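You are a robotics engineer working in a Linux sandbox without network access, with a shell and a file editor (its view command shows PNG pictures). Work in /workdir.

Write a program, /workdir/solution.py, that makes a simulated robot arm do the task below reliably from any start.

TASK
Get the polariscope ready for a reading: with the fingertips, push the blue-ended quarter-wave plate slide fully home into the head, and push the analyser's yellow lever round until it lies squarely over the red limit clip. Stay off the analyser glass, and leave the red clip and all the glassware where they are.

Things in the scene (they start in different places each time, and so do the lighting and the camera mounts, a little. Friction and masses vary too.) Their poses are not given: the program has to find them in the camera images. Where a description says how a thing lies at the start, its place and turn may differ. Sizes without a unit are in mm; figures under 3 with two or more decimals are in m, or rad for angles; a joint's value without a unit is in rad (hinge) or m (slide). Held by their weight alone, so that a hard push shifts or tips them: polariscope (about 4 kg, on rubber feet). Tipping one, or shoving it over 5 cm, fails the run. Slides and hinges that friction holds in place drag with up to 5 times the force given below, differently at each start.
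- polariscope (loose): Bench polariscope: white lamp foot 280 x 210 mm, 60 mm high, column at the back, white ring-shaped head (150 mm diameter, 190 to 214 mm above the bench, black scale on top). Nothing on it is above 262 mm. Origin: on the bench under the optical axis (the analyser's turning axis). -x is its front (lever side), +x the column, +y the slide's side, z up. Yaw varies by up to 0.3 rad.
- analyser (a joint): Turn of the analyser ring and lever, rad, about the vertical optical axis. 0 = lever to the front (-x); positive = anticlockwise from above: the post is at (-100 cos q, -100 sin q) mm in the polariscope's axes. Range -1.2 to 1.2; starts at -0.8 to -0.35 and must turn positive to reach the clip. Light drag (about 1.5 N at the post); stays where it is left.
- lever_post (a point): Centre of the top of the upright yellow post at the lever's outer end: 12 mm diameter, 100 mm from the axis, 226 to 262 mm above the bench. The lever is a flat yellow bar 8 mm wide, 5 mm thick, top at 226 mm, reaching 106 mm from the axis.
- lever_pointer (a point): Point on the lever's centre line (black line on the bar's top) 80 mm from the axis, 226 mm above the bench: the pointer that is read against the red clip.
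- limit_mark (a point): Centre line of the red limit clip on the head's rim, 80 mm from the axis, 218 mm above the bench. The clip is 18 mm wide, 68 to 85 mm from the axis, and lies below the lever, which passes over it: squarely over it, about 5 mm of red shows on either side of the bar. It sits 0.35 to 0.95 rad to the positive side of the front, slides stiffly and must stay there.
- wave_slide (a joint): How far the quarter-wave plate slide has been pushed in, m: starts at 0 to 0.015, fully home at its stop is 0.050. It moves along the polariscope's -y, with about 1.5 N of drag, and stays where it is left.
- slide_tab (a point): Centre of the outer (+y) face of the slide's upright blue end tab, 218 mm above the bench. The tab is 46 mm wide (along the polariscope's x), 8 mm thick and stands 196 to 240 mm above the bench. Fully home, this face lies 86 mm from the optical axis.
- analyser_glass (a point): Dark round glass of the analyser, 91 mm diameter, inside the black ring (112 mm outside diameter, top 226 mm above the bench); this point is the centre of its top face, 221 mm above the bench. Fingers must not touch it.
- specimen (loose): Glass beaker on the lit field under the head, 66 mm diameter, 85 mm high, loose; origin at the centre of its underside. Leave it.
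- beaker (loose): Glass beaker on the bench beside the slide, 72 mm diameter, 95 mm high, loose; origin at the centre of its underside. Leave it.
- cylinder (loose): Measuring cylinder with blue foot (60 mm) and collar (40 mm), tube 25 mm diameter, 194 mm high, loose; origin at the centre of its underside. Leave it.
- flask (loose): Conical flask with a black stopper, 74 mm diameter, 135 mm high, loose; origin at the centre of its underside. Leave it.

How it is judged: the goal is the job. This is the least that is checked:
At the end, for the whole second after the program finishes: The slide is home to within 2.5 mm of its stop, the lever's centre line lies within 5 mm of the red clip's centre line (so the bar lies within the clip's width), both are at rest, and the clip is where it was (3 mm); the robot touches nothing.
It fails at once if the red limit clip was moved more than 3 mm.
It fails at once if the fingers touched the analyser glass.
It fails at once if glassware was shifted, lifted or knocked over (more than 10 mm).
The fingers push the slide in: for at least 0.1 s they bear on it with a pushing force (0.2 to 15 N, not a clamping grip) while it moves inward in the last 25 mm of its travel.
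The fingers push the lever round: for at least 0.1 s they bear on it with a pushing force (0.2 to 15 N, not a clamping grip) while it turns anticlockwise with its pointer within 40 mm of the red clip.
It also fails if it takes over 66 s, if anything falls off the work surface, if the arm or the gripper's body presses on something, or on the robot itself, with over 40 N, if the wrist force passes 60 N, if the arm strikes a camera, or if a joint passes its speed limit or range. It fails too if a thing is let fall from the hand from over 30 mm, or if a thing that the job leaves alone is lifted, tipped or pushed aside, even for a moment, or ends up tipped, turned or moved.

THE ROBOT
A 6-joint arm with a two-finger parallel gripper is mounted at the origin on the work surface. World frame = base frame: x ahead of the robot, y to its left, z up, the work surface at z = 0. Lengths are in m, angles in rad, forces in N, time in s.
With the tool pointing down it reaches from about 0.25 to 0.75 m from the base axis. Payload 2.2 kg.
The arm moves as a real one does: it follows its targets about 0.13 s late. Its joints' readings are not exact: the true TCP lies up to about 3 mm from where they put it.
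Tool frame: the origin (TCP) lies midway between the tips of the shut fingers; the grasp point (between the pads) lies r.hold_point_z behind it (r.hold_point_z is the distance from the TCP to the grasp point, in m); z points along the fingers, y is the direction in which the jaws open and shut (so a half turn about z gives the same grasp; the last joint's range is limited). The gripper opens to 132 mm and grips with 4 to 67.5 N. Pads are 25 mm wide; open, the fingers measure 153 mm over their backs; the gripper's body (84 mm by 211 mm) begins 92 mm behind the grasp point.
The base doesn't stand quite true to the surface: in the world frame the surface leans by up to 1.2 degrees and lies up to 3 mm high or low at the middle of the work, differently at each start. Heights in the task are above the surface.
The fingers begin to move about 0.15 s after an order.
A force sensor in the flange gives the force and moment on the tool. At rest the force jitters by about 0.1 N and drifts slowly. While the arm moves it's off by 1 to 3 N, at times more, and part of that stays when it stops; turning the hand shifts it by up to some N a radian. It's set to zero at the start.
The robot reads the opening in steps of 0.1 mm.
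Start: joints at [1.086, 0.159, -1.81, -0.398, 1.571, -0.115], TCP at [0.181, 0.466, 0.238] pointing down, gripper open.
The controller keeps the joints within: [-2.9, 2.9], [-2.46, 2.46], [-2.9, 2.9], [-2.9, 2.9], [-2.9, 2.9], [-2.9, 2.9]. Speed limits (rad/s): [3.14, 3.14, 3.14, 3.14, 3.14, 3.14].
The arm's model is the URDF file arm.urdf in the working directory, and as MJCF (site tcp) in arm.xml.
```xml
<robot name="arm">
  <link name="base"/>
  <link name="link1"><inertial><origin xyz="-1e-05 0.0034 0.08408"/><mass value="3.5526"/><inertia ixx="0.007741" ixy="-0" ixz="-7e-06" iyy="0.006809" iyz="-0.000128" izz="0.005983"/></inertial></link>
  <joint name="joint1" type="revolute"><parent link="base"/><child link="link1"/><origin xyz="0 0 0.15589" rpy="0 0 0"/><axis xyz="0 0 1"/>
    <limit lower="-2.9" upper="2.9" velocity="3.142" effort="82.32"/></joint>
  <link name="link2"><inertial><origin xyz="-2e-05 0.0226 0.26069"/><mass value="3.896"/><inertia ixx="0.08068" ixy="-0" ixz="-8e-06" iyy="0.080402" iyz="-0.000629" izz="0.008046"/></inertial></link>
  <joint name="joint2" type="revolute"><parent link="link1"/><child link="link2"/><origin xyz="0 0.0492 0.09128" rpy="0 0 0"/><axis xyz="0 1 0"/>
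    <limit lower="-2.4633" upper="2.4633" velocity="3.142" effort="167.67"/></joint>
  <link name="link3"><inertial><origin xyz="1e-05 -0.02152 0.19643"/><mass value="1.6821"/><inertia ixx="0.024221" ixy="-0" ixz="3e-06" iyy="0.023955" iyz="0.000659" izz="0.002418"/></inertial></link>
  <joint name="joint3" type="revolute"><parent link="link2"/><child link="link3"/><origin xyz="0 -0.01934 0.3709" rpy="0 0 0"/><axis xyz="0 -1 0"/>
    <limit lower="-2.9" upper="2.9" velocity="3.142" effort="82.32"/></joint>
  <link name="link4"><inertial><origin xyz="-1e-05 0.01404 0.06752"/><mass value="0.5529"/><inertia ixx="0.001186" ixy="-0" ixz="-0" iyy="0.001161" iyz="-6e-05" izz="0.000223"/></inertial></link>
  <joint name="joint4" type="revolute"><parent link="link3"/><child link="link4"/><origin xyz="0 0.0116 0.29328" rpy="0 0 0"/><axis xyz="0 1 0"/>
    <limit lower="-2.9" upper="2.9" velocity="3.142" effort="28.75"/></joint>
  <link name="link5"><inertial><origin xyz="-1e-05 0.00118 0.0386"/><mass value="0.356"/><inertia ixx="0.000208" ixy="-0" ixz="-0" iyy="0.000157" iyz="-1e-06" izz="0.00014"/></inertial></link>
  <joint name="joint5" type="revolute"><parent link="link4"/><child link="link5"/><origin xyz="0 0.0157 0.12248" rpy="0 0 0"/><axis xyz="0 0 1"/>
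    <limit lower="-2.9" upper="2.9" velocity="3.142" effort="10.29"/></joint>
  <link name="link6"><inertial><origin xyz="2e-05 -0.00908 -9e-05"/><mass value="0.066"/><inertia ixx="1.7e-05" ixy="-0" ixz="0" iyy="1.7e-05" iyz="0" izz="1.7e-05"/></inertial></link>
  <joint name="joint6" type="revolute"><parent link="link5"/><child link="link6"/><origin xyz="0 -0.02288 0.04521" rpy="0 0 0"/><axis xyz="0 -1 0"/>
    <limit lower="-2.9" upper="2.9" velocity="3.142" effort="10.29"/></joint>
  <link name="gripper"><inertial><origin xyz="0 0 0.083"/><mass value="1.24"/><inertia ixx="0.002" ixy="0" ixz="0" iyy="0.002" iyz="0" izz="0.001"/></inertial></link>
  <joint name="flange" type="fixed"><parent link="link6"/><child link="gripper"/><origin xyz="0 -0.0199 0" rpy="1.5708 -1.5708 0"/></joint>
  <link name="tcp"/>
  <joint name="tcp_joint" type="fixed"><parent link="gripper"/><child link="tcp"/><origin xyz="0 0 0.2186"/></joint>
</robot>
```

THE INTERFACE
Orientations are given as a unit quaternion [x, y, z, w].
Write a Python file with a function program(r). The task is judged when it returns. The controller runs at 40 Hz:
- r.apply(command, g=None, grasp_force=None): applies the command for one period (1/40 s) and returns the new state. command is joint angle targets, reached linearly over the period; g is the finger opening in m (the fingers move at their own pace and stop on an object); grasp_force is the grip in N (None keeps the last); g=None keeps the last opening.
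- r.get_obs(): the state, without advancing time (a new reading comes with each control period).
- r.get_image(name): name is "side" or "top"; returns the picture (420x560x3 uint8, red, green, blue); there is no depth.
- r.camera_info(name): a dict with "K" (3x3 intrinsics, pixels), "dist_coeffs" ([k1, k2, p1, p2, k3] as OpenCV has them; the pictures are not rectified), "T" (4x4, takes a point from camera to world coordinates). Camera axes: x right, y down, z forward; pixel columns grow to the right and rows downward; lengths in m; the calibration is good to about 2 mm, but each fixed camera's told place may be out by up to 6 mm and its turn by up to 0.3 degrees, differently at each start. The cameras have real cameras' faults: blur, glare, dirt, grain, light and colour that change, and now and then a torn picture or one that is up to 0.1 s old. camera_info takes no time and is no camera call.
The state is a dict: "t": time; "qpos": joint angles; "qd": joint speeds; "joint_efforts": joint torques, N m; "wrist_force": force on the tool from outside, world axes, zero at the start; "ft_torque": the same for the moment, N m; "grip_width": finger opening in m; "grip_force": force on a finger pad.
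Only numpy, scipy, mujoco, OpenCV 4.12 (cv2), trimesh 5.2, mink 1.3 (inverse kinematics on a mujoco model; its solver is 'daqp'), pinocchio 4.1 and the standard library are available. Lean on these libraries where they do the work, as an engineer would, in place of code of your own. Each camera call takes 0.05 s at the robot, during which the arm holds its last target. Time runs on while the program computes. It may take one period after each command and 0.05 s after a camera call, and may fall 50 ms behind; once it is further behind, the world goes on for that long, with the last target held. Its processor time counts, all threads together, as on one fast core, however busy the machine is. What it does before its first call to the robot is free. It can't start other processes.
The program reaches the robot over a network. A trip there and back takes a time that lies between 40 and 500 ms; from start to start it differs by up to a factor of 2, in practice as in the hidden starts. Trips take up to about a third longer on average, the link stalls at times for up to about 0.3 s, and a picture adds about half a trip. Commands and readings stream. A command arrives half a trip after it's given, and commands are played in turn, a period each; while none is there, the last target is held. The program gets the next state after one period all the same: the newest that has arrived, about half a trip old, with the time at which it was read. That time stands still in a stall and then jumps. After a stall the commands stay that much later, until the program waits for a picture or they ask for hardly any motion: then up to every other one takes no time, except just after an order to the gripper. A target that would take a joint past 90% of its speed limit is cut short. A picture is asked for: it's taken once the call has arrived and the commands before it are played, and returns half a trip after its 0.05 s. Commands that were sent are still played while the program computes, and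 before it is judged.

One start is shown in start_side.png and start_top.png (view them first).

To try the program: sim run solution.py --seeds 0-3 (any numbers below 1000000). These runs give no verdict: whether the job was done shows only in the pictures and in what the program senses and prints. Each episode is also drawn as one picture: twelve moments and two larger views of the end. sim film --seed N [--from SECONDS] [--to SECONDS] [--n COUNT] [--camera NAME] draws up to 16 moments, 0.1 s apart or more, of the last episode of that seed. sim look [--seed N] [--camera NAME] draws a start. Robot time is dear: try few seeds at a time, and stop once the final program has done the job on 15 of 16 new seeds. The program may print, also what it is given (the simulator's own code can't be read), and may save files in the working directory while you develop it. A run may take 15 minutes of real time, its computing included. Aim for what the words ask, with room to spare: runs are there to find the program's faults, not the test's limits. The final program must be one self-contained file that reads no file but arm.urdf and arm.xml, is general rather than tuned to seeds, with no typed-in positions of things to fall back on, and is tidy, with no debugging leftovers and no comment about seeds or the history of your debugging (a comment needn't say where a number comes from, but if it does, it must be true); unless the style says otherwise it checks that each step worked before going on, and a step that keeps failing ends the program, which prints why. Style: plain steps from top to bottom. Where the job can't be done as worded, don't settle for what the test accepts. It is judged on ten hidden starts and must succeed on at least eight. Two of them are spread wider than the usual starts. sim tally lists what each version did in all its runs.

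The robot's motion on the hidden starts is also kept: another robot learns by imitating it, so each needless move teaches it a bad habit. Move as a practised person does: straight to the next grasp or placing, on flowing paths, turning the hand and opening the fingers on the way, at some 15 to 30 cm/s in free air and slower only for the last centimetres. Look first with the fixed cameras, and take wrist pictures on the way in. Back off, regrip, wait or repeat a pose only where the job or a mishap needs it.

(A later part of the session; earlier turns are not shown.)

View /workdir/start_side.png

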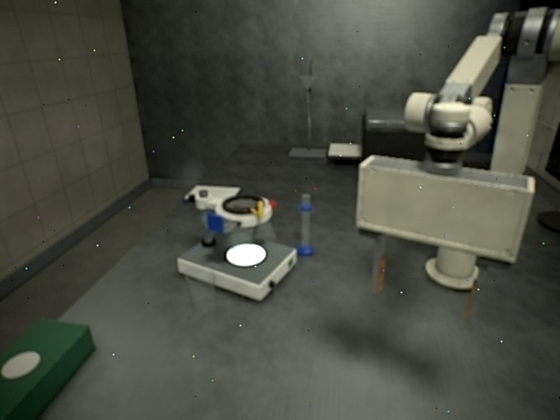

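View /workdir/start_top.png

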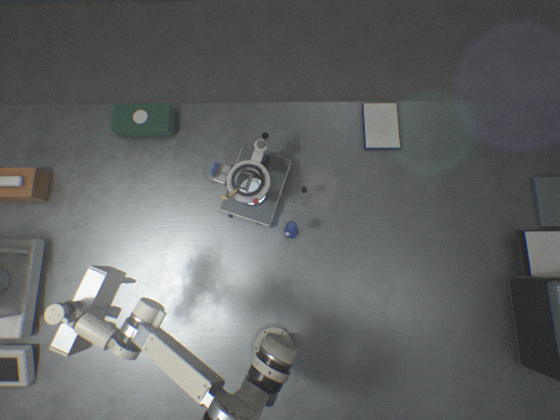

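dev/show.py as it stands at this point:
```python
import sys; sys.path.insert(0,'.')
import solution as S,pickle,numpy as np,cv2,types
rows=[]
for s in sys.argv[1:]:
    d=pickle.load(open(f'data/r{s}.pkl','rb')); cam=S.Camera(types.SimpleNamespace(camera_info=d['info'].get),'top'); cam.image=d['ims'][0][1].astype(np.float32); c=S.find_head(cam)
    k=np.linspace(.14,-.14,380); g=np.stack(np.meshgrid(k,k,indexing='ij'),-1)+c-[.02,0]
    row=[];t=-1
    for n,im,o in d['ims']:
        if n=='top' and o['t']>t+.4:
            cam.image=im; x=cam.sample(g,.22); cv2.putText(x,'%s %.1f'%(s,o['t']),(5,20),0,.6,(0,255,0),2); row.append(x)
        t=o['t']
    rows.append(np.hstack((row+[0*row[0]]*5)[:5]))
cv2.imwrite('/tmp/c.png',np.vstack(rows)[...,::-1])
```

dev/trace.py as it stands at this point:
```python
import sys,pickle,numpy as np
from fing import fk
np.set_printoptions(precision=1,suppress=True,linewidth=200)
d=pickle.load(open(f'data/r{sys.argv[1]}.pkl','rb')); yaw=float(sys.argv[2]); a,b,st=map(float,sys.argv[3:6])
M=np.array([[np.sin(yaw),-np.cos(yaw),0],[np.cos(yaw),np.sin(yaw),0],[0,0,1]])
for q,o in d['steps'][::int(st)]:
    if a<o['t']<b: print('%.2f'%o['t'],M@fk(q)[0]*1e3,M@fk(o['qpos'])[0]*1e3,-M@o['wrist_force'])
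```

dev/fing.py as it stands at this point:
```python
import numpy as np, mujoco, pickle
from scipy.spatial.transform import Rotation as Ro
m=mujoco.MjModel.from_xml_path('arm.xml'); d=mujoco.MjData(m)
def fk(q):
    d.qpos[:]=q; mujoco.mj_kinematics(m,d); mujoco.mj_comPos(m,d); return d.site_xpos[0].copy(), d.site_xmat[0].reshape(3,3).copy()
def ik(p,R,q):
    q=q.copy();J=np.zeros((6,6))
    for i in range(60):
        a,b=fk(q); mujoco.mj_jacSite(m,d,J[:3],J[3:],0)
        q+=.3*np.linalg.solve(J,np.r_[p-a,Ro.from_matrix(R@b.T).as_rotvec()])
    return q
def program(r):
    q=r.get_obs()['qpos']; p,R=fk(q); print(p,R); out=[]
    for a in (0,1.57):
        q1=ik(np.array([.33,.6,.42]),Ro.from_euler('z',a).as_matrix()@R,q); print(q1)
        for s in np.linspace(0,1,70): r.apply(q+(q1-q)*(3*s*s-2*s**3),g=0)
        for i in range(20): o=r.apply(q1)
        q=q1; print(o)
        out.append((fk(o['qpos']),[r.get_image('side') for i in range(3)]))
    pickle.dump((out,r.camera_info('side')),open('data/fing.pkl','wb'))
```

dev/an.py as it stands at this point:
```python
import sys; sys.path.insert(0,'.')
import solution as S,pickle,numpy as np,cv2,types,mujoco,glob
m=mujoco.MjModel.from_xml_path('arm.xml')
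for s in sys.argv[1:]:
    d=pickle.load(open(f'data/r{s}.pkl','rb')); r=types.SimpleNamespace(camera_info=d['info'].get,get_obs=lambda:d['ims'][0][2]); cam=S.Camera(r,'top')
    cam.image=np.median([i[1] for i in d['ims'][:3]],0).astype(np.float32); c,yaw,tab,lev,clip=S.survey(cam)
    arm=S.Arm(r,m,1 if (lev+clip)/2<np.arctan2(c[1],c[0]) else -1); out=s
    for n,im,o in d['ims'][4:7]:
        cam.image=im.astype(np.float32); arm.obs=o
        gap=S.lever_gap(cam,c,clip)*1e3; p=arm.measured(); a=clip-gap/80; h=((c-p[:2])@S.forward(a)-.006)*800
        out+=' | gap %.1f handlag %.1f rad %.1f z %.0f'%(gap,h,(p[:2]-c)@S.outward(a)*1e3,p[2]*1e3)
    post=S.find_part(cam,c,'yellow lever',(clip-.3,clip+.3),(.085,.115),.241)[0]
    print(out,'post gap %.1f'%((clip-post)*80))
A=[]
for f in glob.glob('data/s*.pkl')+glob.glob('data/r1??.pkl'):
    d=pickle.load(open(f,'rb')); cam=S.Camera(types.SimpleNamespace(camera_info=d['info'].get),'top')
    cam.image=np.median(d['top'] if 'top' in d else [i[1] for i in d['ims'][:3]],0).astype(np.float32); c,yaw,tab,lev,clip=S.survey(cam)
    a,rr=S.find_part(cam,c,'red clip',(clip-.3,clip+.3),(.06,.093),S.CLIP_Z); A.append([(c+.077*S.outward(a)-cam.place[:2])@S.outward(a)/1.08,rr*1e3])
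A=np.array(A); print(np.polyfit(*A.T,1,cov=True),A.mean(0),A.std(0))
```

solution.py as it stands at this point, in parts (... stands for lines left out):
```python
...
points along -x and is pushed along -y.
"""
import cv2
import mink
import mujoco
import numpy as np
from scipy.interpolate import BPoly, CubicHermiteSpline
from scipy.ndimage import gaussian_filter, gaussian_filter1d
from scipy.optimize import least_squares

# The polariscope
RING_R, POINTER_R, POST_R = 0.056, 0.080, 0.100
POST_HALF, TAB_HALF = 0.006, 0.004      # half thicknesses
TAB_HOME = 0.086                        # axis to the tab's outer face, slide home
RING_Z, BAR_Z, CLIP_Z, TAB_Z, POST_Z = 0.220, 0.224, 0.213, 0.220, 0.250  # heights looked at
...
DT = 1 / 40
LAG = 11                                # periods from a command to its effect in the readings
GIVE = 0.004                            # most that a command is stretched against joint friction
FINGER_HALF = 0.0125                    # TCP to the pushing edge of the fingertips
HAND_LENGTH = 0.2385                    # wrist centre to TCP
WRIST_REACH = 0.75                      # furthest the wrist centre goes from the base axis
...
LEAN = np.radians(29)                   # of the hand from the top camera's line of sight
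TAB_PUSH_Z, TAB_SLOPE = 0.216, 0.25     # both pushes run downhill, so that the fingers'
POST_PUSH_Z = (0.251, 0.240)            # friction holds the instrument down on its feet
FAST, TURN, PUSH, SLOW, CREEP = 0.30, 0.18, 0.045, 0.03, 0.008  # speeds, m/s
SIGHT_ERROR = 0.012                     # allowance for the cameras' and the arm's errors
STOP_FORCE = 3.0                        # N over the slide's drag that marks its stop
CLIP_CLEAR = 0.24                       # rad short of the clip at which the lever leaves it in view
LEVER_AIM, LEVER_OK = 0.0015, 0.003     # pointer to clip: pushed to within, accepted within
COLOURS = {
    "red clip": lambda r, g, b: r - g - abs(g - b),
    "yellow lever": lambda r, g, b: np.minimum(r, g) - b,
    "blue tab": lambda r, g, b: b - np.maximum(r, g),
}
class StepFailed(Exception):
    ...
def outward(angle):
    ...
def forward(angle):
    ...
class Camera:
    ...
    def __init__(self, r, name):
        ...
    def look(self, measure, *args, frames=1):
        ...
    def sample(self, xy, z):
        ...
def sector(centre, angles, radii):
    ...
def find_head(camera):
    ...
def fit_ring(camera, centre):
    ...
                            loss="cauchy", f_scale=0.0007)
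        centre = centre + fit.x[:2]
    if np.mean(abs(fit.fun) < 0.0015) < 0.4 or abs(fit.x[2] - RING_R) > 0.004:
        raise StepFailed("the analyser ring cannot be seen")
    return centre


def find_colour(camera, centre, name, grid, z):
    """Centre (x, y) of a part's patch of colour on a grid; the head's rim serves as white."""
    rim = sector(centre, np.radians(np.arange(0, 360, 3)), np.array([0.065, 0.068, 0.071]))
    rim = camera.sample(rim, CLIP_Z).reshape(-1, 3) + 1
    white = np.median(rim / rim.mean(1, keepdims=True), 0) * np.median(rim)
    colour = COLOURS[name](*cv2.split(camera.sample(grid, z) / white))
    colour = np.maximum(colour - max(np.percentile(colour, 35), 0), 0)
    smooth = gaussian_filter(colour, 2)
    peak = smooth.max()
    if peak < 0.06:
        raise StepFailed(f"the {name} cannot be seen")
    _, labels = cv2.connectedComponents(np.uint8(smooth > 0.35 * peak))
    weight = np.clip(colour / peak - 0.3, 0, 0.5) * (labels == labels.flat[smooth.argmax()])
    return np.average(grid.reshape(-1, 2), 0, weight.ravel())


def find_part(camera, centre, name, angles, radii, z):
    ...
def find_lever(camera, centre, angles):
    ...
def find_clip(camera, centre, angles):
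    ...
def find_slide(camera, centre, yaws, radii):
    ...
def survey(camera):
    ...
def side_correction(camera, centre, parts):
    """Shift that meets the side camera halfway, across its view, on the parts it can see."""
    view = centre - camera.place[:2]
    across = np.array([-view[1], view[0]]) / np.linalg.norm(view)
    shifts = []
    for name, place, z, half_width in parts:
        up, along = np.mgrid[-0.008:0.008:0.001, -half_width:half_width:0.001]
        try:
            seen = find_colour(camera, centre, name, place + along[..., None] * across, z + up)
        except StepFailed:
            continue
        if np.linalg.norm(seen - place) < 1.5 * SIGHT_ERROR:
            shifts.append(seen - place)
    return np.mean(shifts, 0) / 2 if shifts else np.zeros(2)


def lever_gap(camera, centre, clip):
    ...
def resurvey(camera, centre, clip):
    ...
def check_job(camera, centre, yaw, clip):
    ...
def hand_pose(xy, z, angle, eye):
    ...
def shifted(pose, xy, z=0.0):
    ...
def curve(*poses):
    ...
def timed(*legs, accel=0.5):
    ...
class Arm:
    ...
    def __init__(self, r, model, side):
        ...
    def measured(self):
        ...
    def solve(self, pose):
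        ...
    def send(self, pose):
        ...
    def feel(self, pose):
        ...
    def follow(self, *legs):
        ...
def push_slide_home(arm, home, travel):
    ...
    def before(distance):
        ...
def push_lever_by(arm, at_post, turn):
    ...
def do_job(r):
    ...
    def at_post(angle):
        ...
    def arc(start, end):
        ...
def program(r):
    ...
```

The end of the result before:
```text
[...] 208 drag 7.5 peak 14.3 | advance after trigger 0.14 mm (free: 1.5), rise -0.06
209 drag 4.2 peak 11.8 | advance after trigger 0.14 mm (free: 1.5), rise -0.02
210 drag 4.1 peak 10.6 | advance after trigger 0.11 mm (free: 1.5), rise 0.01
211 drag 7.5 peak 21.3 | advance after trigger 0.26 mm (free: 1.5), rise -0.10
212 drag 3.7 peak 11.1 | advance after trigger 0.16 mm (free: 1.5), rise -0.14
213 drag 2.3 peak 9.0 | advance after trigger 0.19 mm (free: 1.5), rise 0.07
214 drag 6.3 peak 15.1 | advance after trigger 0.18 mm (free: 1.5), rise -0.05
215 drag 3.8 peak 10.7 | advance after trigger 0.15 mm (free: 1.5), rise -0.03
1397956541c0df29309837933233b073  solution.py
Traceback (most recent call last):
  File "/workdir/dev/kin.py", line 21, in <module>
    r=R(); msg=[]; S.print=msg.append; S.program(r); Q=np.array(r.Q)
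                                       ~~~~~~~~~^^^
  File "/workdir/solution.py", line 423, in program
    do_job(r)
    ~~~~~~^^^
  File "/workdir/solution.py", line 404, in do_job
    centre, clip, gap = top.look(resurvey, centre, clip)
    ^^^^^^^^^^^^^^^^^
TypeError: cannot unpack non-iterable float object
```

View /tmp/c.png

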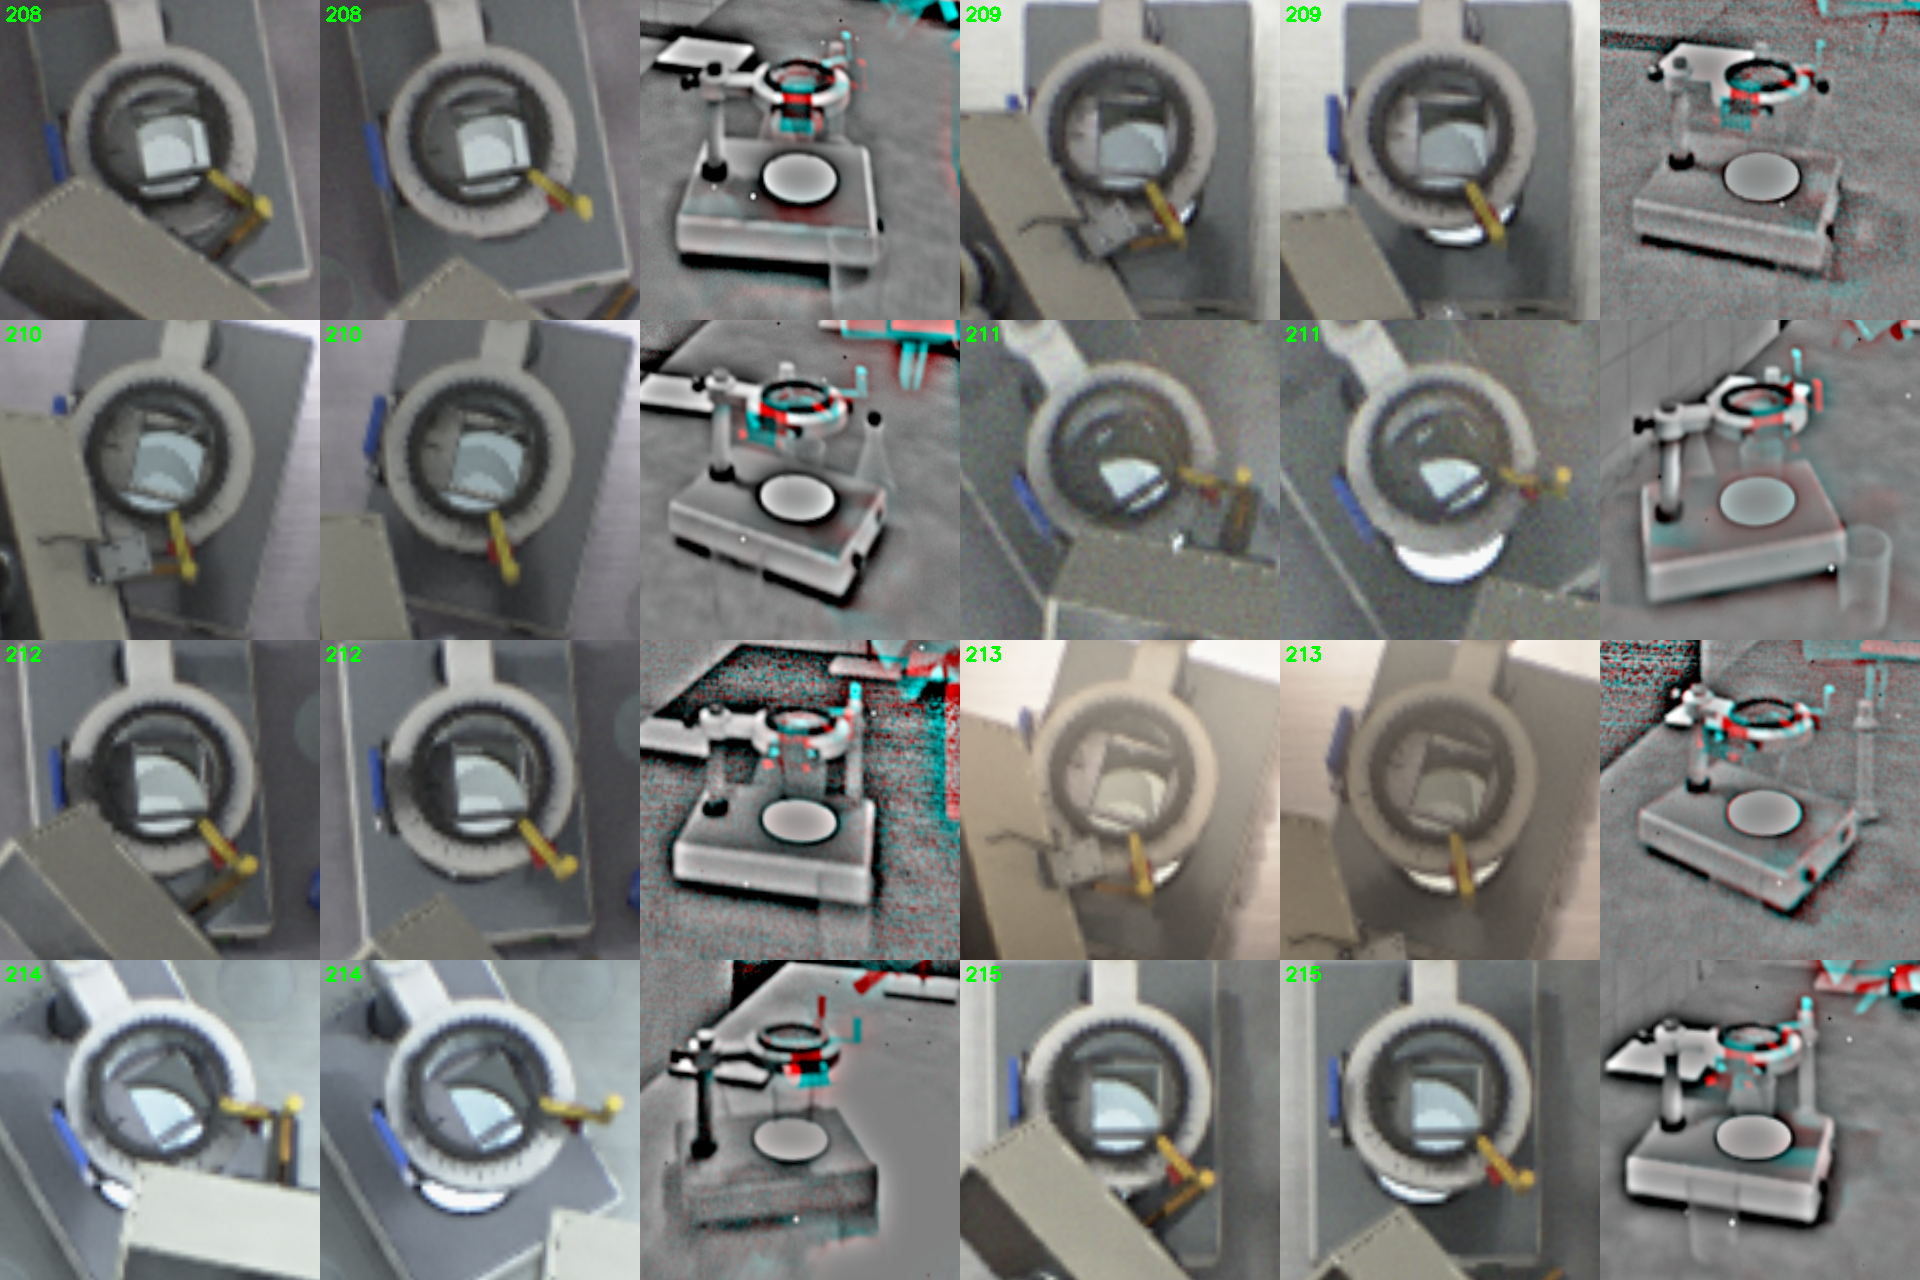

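```bash
cd /workdir; python3 dev/show.py 213; python3 - <<'E'
import solution as S,pickle,numpy as np,cv2,types
d=pickle.load(open('data/r213.pkl','rb')); cam=S.Camera(types.SimpleNamespace(camera_info=d['info'].get),'top')
for i in d['ims'][:3]:
    cam.image=i[1].astype(np.float32)
    try: print(S.survey(cam))
    except Exception as e: print(e)
cam.image=np.median([i[1] for i in d['ims'][:3]],0).astype(np.float32); c=S.find_head(cam)
k=np.linspace(.18,-.18,633); x=cam.sample(np.stack(np.meshgrid(k,k,indexing='ij'),-1)+c,.22)
b=np.clip(128+4*(x[...,2]-x[...,:2].max(2)),0,255)
o=np.hstack([x[...,::-1],np.dstack([b]*3),cv2.resize(cam.image[...,::-1],(634,633))]).astype(np.uint8)
cv2.imwrite('/tmp/c.png',np.vstack([cv2.imread('/tmp/c.png'),o]))
E
python3 dev/trace.py 213 -.3 3.3 9.5 4
```

View /tmp/c.png

```text
(array([0.62160763, 0.00585472]), np.float64(-0.4991234310049051), np.float64(0.1244443819396546), np.float64(-0.6944701067128276), np.float64(0.18055569664646676))
(array([0.62155685, 0.00597625]), np.float64(-0.5404371832449621), np.float64(0.1276908685383341), np.float64(-0.6926123205618857), np.float64(0.18211057009944825))
(array([0.62169322, 0.00596254]), np.float64(-0.34403981123322214), np.float64(0.12717532993209776), np.float64(-0.6919865005229217), np.float64(0.1811409173749729))
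3.33 [-353.7  617.1  231.3] [-381.3  580.   245.1] [-0.   0.1 -0.5]
3.42 [-342.7  622.   228. ] [-369.3  600.4  240.4] [-0.1 -2.2  1.5]
3.52 [-335.3  622.3  226. ] [-356.   612.6  234.6] [ 0.5 -0.1  1.6]
3.63 [-330.7  621.7  224.8] [-344.9  621.8  231.8] [ 1.  -1.  -1.8]
3.73 [-326.5  620.5  223.7] [-337.   622.4  224.1] [ 0.  -0.5  0.2]
3.83 [-322.3  619.4  222.5] [-331.7  621.4  221.6] [ 0.6 -0.1  0.8]
3.92 [-318.   618.2  221.4] [-327.8  620.7  222.5] [ 0.3  0.1 -0.4]
4.03 [-313.8  617.2  220.3] [-323.7  619.5  222.5] [-0.   0.6 -0.2]
4.12 [-309.5  616.2  219.2] [-320.2  618.7  222. ] [ 3.3 -1.9 -1.2]
4.22 [-305.3  615.2  218.1] [-315.8  618.2  221.7] [ 3.  -3.2 -3. ]
4.33 [-301.   614.1  217. ] [-311.2  617.4  221. ] [ 2.8 -4.5 -3.3]
4.42 [-297.6  613.2  216.1] [-306.6  616.7  220.1] [ 3.  -4.8 -3.8]
4.53 [-296.4  612.7  215.8] [-302.2  614.9  218.3] [ 2.7 -2.3 -2.4]
4.62 [-295.7  612.7  215.6] [-298.6  613.1  216.3] [ 2.6 -3.3 -1.2]
4.72 [-294.8  612.8  215.4] [-296.9  612.7  216. ] [ 3.  -3.2 -2. ]
4.82 [-294.   612.9  215.2] [-296.   612.7  215.9] [ 3.1 -1.8 -1.8]
4.92 [-293.2  613.   215. ] [-295.3  612.6  215.5] [ 3.4 -1.2 -2.6]
5.03 [-292.4  613.   214.9] [-294.5  612.6  215.2] [ 3.  -0.9 -2.4]
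5.12 [-291.6  612.9  214.7] [-293.6  612.6  214.9] [ 2.7  0.  -2.4]
5.22 [-290.9  612.9  214.5] [-292.8  612.7  214.7] [ 3.   0.2 -2.2]
5.33 [-290.1  612.7  214.3] [-292.   612.7  214.6] [ 2.5  0.1 -2.2]
5.42 [-289.4  612.5  214.1] [-291.1  612.7  214.4] [ 2.2  0.4 -2.2]
5.53 [-288.6  612.3  213.9] [-290.2  612.7  214.3] [ 2.9  0.1 -2. ]
5.62 [-287.9  612.   213.7] [-289.5  612.7  214.2] [ 2.7 -0.7 -1.4]
5.72 [-287.1  611.7  213.5] [-288.8  612.6  214.1] [ 3.4 -1.1 -2.6]
5.83 [-286.4  611.4  213.3] [-287.9  612.4  213.9] [ 2.8 -1.3 -1.8]
5.92 [-285.7  611.1  213.1] [-287.1  612.1  213.7] [ 2.3 -1.5 -2.1]
6.03 [-284.9  610.9  212.9] [-286.7  611.9  213.6] [ 4.1 -3.  -2.7]
6.12 [-284.2  610.7  212.7] [-286.6  611.8  213.7] [ 5.8 -4.5 -2.5]
6.22 [-287.1  611.2  212.7] [-286.4  611.8  213.8] [ 7.4 -5.6 -1.4]
6.32 [-290.8  611.8  212.9] [-286.4  611.7  213.8] [ 8.3 -6.1 -1. ]
6.42 [-296.7  609.9  216.6] [-286.4  611.8  213.9] [ 8.  -5.5  0.5]
6.53 [-298.5  599.9  223.3] [-286.5  611.9  214.4] [ 4.6 -2.9  5.2]
6.62 [-296.1  585.7  230. ] [-288.3  610.9  216.9] [-1.   0.4 -0.4]
6.72 [-291.4  571.4  235.7] [-292.   604.8  219.7] [ 1.1 -1.4  0.3]
6.83 [-285.4  556.5  240.7] [-291.8  593.5  226.6] [-1.   0.1 -0.7]
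6.93 [-278.2  541.4  244.8] [-287.9  577.7  233.4] [ 5.3 -6.9  1.2]
7.03 [-269.6  527.   247.7] [-284.7  563.7  238. ] [ 9.7 -2.  -0.9]
7.12 [-260.6  516.2  248.5] [-278.   547.6  241.4] [1.9 0.1 0.6]
7.22 [-253.9  510.6  248.1] [-271.1  530.9  245.4] [ 2.2 -0.4  0.5]
7.33 [-248.8  507.   248. ] [-262.6  519.1  247.2] [ 1.9 -0.2  0.1]
7.42 [-243.4  504.1  247.4] [-255.7  511.6  247.4] [ 1.   0.5 -0.7]
7.53 [-237.1  501.4  246.4] [-249.7  507.6  247.1] [ 1.  -0.1  0. ]
7.62 [-228.1  497.8  244.9] [-243.3  505.   246.6] [ 2.3 -0.3 -0.6]
7.72 [-217.2  494.3  243.2] [-236.7  502.8  245.8] [ 5.6  1.5 -2.4]
7.83 [-205.9  491.7  241.4] [-228.3  500.   244.8] [ 5.8  2.  -2.5]
7.92 [-195.6  490.1  239.8] [-217.6  496.9  243.4] [ 5.9 -0.4 -3.1]
8.03 [-188.3  489.5  238.6] [-206.5  494.4  242. ] [ 2.6  0.6 -4.2]
8.13 [-184.1  489.2  238. ] [-195.3  492.6  240.6] [ 3.8  0.2 -3.3]
8.22 [-182.9  489.2  237.8] [-188.   491.6  239.5] [ 3.4 -0.9 -2.4]
8.32 [-182.9  489.3  237.8] [-182.9  490.8  238.5] [ 2.3 -0.  -1.6]
8.42 [-183.   489.6  237.8] [-181.1  490.5  238.2] [ 2.7 -1.1 -3. ]
8.72 [-180.8  490.3  237.6] [-181.7  489.4  237.4] [-1.   0.4  0.2]
8.82 [-177.9  491.2  237.1] [-181.9  489.6  237.5] [-1.1 -0.5 -0.7]
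8.92 [-174.9  492.   236.6] [-181.1  490.3  237. ] [ 1.4  2.1 -1.8]
9.02 [-171.9  492.8  236.1] [-179.   490.7  236.7] [ 1.9  4.3 -2. ]
9.12 [-169.   493.5  235.6] [-176.2  491.3  236.3] [ 1.8  4.  -2.1]
9.22 [-166.   494.3  235.1] [-173.5  492.   235.9] [ 1.7  4.2 -2.3]
9.32 [-163.   495.1  234.6] [-170.8  492.7  235.4] [ 2.1  3.9 -2.2]
9.42 [-160.   495.9  234.2] [-168.2  493.4  235. ] [ 1.8  4.  -3.5]
```

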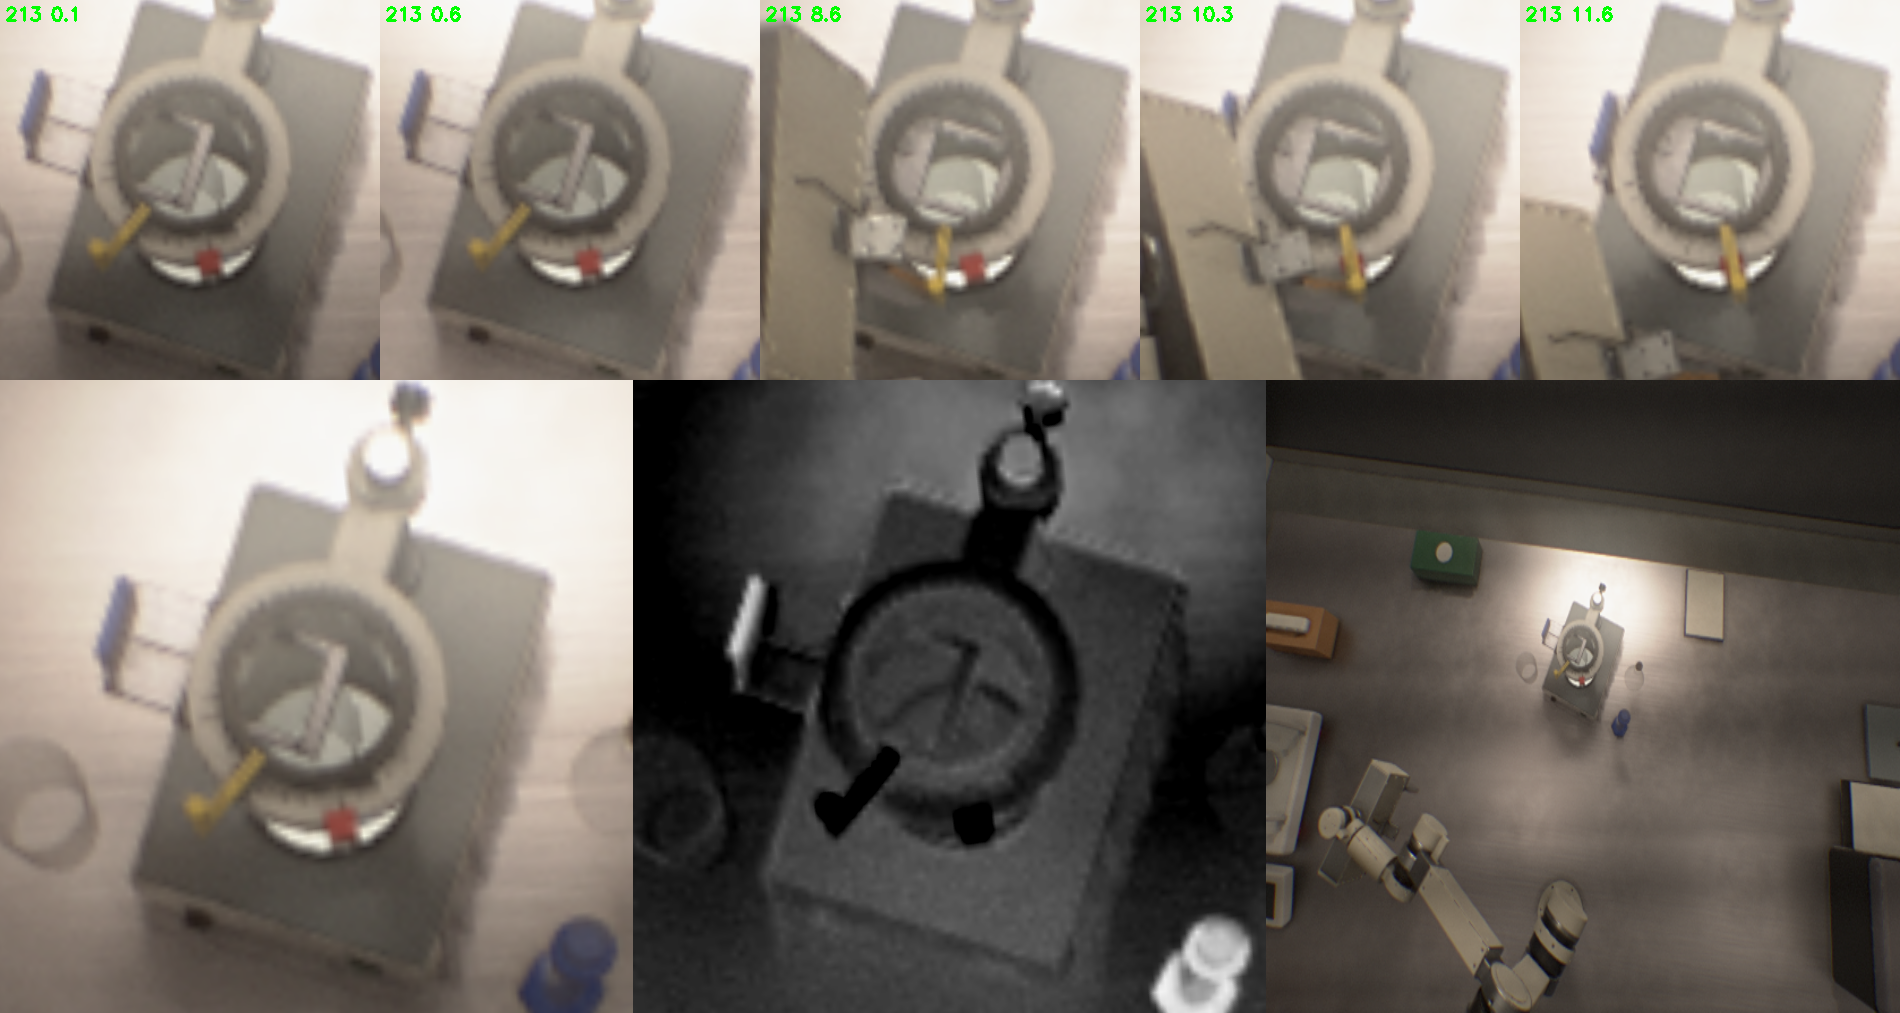

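```bash
cd /workdir; cp solution.py dev/old.py; python3 - <<'E'
s=open('solution.py').read()
s=s.replace("import gaussian_filter, gaussian_filter1d","import gaussian_filter, gaussian_filter1d, grey_opening")
s=s.replace('''    colour = np.maximum(colour - max(np.percentile(colour, 35), 0), 0)
''','''    background = grey_opening(gaussian_filter(colour, 2), size=widest, mode="nearest")
    colour -= np.maximum(background, 0)
''')
s=s.replace('''def find_colour(camera, centre, name, grid, z):
    """Centre (x, y) of a part's patch of colour on a grid; the head's rim serves as white."""
''','''def find_colour(camera, centre, name, grid, z, widest=33):
    """Centre (x, y) of a part's patch of colour on a grid; the head's rim serves as white.

    A tint more than widest grid cells across, such as glare, counts as background.
    """
''')
s=s.replace('''            seen = find_colour(camera, centre, name, place + along[..., None] * across, z + up)
''','''            seen = find_colour(camera, centre, name, place + along[..., None] * across, z + up,
                               widest=61)
''')
open('solution.py','w').write(s)
E
cat > dev/cmp.py <<'E'
import sys; sys.path.insert(0,'.')
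import solution as S,old as O,pickle,numpy as np,types,glob
from fing import fk
np.set_printoptions(precision=1,suppress=True,linewidth=200,floatmode='fixed')
for f in sorted(glob.glob('data/s*.pkl'))+sorted(glob.glob('data/r???.pkl')):
    d=pickle.load(open(f,'rb')); r=types.SimpleNamespace(camera_info=d['info'].get); cam=S.Camera(r,'top'); sd=S.Camera(r,'side')
    fr=d['top'][:3] if 'top' in d else [i[1] for i in d['ims'][:3]]; sd.image=(d['side'][0] if 'top' in d else d['ims'][3][1]).astype(np.float32)
    v=[]
    for im in fr: cam.image=im.astype(np.float32); v.append(S.survey(cam)[1:])
    cam.image=np.median(fr,0).astype(np.float32); c,yaw,tab,lev,clip=n=S.survey(cam); k=np.array([130,1e3,80,80])
    parts=[("yellow lever",c+.1*S.outward(lev),.25,.028),("blue tab",c-(tab-.004)*S.forward(yaw),.22,.045)]
    out=[f[5:-4],(np.array(n[1:])-O.survey(cam)[1:])*k,'spread',np.ptp(v,axis=0)*k,'lev %.2f side %.1f %.1f'%(lev-yaw,S.side_correction(sd,c,parts)[0]*1e3,O.side_correction(sd,c,parts)[0]*1e3)]
    if 'ims' in d:
        cam.image=d['ims'][4][1].astype(np.float32); out+=['dgap %.1f'%((S.resurvey(cam,c,clip)[2]-O.resurvey(cam,c,clip)[2])*1e3)]
        P=[fk(o['qpos']) for q,o in d['steps']]; j=np.argmin([fk(q)[0][2] for q,o in d['steps']])
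        box=np.stack(np.meshgrid(np.linspace(-.0125,.0125,6),np.linspace(-.0105,.0105,6),np.linspace(-.05,0,15)),-1).reshape(-1,3)
        M=np.array([np.r_[-S.outward(yaw),0],np.r_[-S.forward(yaw),0],[0,0,1]]); L=[(p+box@R.T)@M.T for p,R in P[j:j+45]]
        o=np.array([(M@P[j][0])[0],L[0][:,1].min()-.004,.218])
        D=[np.linalg.norm(np.maximum(abs(l-o)-[.023,.004,.022],0),axis=1).min()*1e3 for l in L]; out+=['clear',np.round(D[12:40:3]).astype(int)]
    print(*out)
E
python3 dev/cmp.py
```

```text
s0 [ 0.1 -0.0  0.0  0.0] spread [0.0 0.1 0.0 0.1] lev -0.73 side -1.8 -1.8
s1 [-0.0 -0.0  0.0  0.0] spread [0.1 0.0 0.1 0.1] lev -0.65 side 0.4 0.4
s10 [ 0.1 -0.0 -0.0  0.0] spread [0.3 0.1 0.1 0.2] lev -0.39 side 2.7 2.7
s11 [-0.2  0.0 -0.0  0.0] spread [0.3 0.2 0.1 0.0] lev -0.69 side 6.4 6.4
s12 [-0.0  0.0  0.0  0.0] spread [0.2 0.2 0.1 0.1] lev -0.34 side 2.1 2.1
s13 [ 0.0 -0.0  0.0  0.0] spread [0.4 0.1 0.3 0.7] lev -0.43 side -4.2 -4.3
s14 [-0.1 -0.0  0.0  0.0] spread [0.9 0.0 0.0 0.2] lev -0.39 side 0.5 0.5
s15 [-0.0 -0.0  0.0  0.0] spread [0.3 0.0 0.1 0.1] lev -0.35 side -2.1 -2.1
s2 [ 0.1 -0.0 -0.0  0.0] spread [1.7 1.0 0.7 0.2] lev -0.55 side -0.7 -0.7
s3 [-0.0  0.0  0.0  0.0] spread [0.6 0.1 0.1 0.2] lev -0.34 side 0.7 0.7
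s4 [-0.0  0.0  0.0 -0.0] spread [0.2 0.0 0.0 0.1] lev -0.36 side 0.6 0.6
s5 [ 0.1 -0.0  0.0  0.0] spread [0.2 0.1 0.0 0.0] lev -0.66 side 1.9 1.9
s6 [-0.0 -0.0  0.0 -0.0] spread [1.8 0.2 0.6 0.4] lev -0.72 side -0.5 -0.5
s7 [ 0.3 -0.0  0.0 -0.0] spread [0.6 0.4 0.1 0.0] lev -0.71 side 0.9 0.9
s8 [-0.1  0.0  0.0  0.0] spread [0.6 0.1 0.1 0.1] lev -0.72 side 0.2 0.1
s9 [-0.0  0.0  0.0 -0.0] spread [1.8 0.5 0.3 0.6] lev -0.43 side -1.0 -1.0
r100 [-0.2  0.1  0.0  0.0] spread [0.8 0.3 0.2 0.2] lev -0.36 side 3.2 3.1 dgap -0.0 clear [ 0  0  0  2  5  6  6  3  4 11]
r101 [ 0.0 -0.0  0.0  0.0] spread [0.1 0.1 0.2 0.1] lev -0.64 side 1.1 1.0 dgap 0.0 clear [ 0  0  0  1  5  9 12 12 10  7]
r102 [ 0.0 -0.0  0.0  0.0] spread [0.0 0.2 0.2 0.2] lev -0.69 side -2.2 -2.3 dgap 0.0 clear [ 0  0  0  2  5  9 11 11  9  6]
r103 [-0.1  0.0  0.0  0.0] spread [0.2 0.1 0.0 0.1] lev -0.77 side -2.4 -2.4 dgap 0.0 clear [ 0  0  0  1  5  9 11 10  9  7]
r104 [-0.1  0.0  0.0  0.0] spread [0.3 0.1 0.0 0.0] lev -0.66 side 0.2 0.2 dgap 0.0 clear [0 0 1 3 6 9 9 7 4 7]
r105 [ 0.1 -0.0  0.0 -0.0] spread [0.2 0.1 0.2 0.1] lev -0.51 side -3.8 -4.4 dgap 0.0 clear [ 0  0  1  3  5  6  6  3  8 12]
r106 [-0.2 -0.0  0.0  0.0] spread [0.4 0.1 0.1 0.1] lev -0.64 side 0.9 0.8 dgap 0.0 clear [ 0  0  0  0  0  1  4  6  9 10]
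r107 [ 0.1 -0.0  0.0 -0.0] spread [0.4 0.1 0.1 0.1] lev -0.39 side 2.4 2.4 dgap -0.0 clear [0 0 0 1 2 5 6 6 3 8]
r200 [-0.1  0.0  0.0  0.0] spread [0.1 0.0 0.1 0.0] lev -0.65 side 0.4 0.4 dgap -0.0 clear [ 0  1  3  7 11 12 10  7  5  9]
r201 [ 0.2 -0.0  0.0  0.0] spread [0.1 0.1 0.1 0.0] lev -0.73 side 1.4 1.4 dgap 0.0 clear [ 0  0  0  0  1  4  9 11 11  9]
r202 [ 0.0 -0.0  0.0 -0.0] spread [1.1 0.2 0.1 0.3] lev -0.47 side -1.1 -1.1 dgap -0.0 clear [ 0  0  2  5  8  8  5  4 11 16]
r203 [-0.0  0.0  0.0  0.0] spread [0.2 0.0 0.1 0.1] lev -0.71 side -1.2 -1.5 dgap 0.0 clear [ 0  0  0  0  0  1  4  8 10  9]
r204 [ 0.4 -0.0  0.0 -0.0] spread [1.2 0.5 0.2 0.2] lev -0.49 side -3.3 -3.3 dgap 0.0 clear [ 0  0  1  3  6  8  9  7  4 11]
r205 [ 0.3 -0.0 -0.0 -0.0] spread [0.4 0.1 0.0 0.1] lev -0.60 side 0.8 0.8 dgap -0.0 clear [ 0  0  0  0  1  4  8 10  9  7]
r206 [ 0.0 -0.0  0.0  0.0] spread [0.1 0.1 0.1 0.1] lev -0.51 side 0.8 1.7 dgap 0.0 clear [0 0 0 3 5 7 8 5 5 9]
r207 [-0.1  0.0  0.0  0.0] spread [0.4 0.1 0.2 0.2] lev -0.73 side 5.4 5.4 dgap -0.0 clear [ 0  0  2  5 10 11 10  9  6  3]
r208 [-0.0  0.0  0.0 -0.0] spread [0.4 0.1 0.2 0.1] lev -0.37 side 0.9 0.9 dgap 0.0 clear [ 0  1  3  3  7  7  7  5 12 18]
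r209 [-0.1  0.0  0.0 -0.0] spread [0.2 0.1 0.2 0.2] lev -0.55 side -1.4 -1.7 dgap -0.0 clear [0 0 0 1 3 6 7 6 3 4]
r210 [ 0.4 -0.1 -0.0 -0.0] spread [0.2 0.1 0.1 0.1] lev -0.57 side 2.7 2.7 dgap 0.0 clear [ 0  0  3  5  7  7  4  3  8 11]
r211 [ 0.1  0.0  0.0 -0.0] spread [0.2 0.2 0.3 0.7] lev -0.68 side 0.1 0.1 dgap 0.0 clear [ 0  0  0  1  4  9 12 13 12 10]
r212 [-0.0  0.0  0.0 -0.0] spread [0.2 0.1 0.2 0.0] lev -0.63 side -0.6 -0.6 dgap 0.0 clear [ 0  1  3  7 10 10  8  5  5  9]
r213 [21.3  2.6 -0.0 -0.0] spread [0.9 0.1 0.2 0.1] lev -0.36 side -3.1 -3.2 dgap 0.0 clear [ 0  0  2  5  5  3  5 14 23 33]
r214 [-0.1 -0.0  0.0  0.0] spread [0.1 0.0 0.1 0.1] lev -0.39 side 3.2 3.2 dgap 0.0 clear [ 0  3  6  8 10 11 10  6  7 15]
r215 [ 0.3 -0.1  0.0 -0.0] spread [0.5 0.2 0.1 0.1] lev -0.76 side 4.8 4.8 dgap 0.0 clear [ 0  0  2  5  9 11 10  8  5  2]
```

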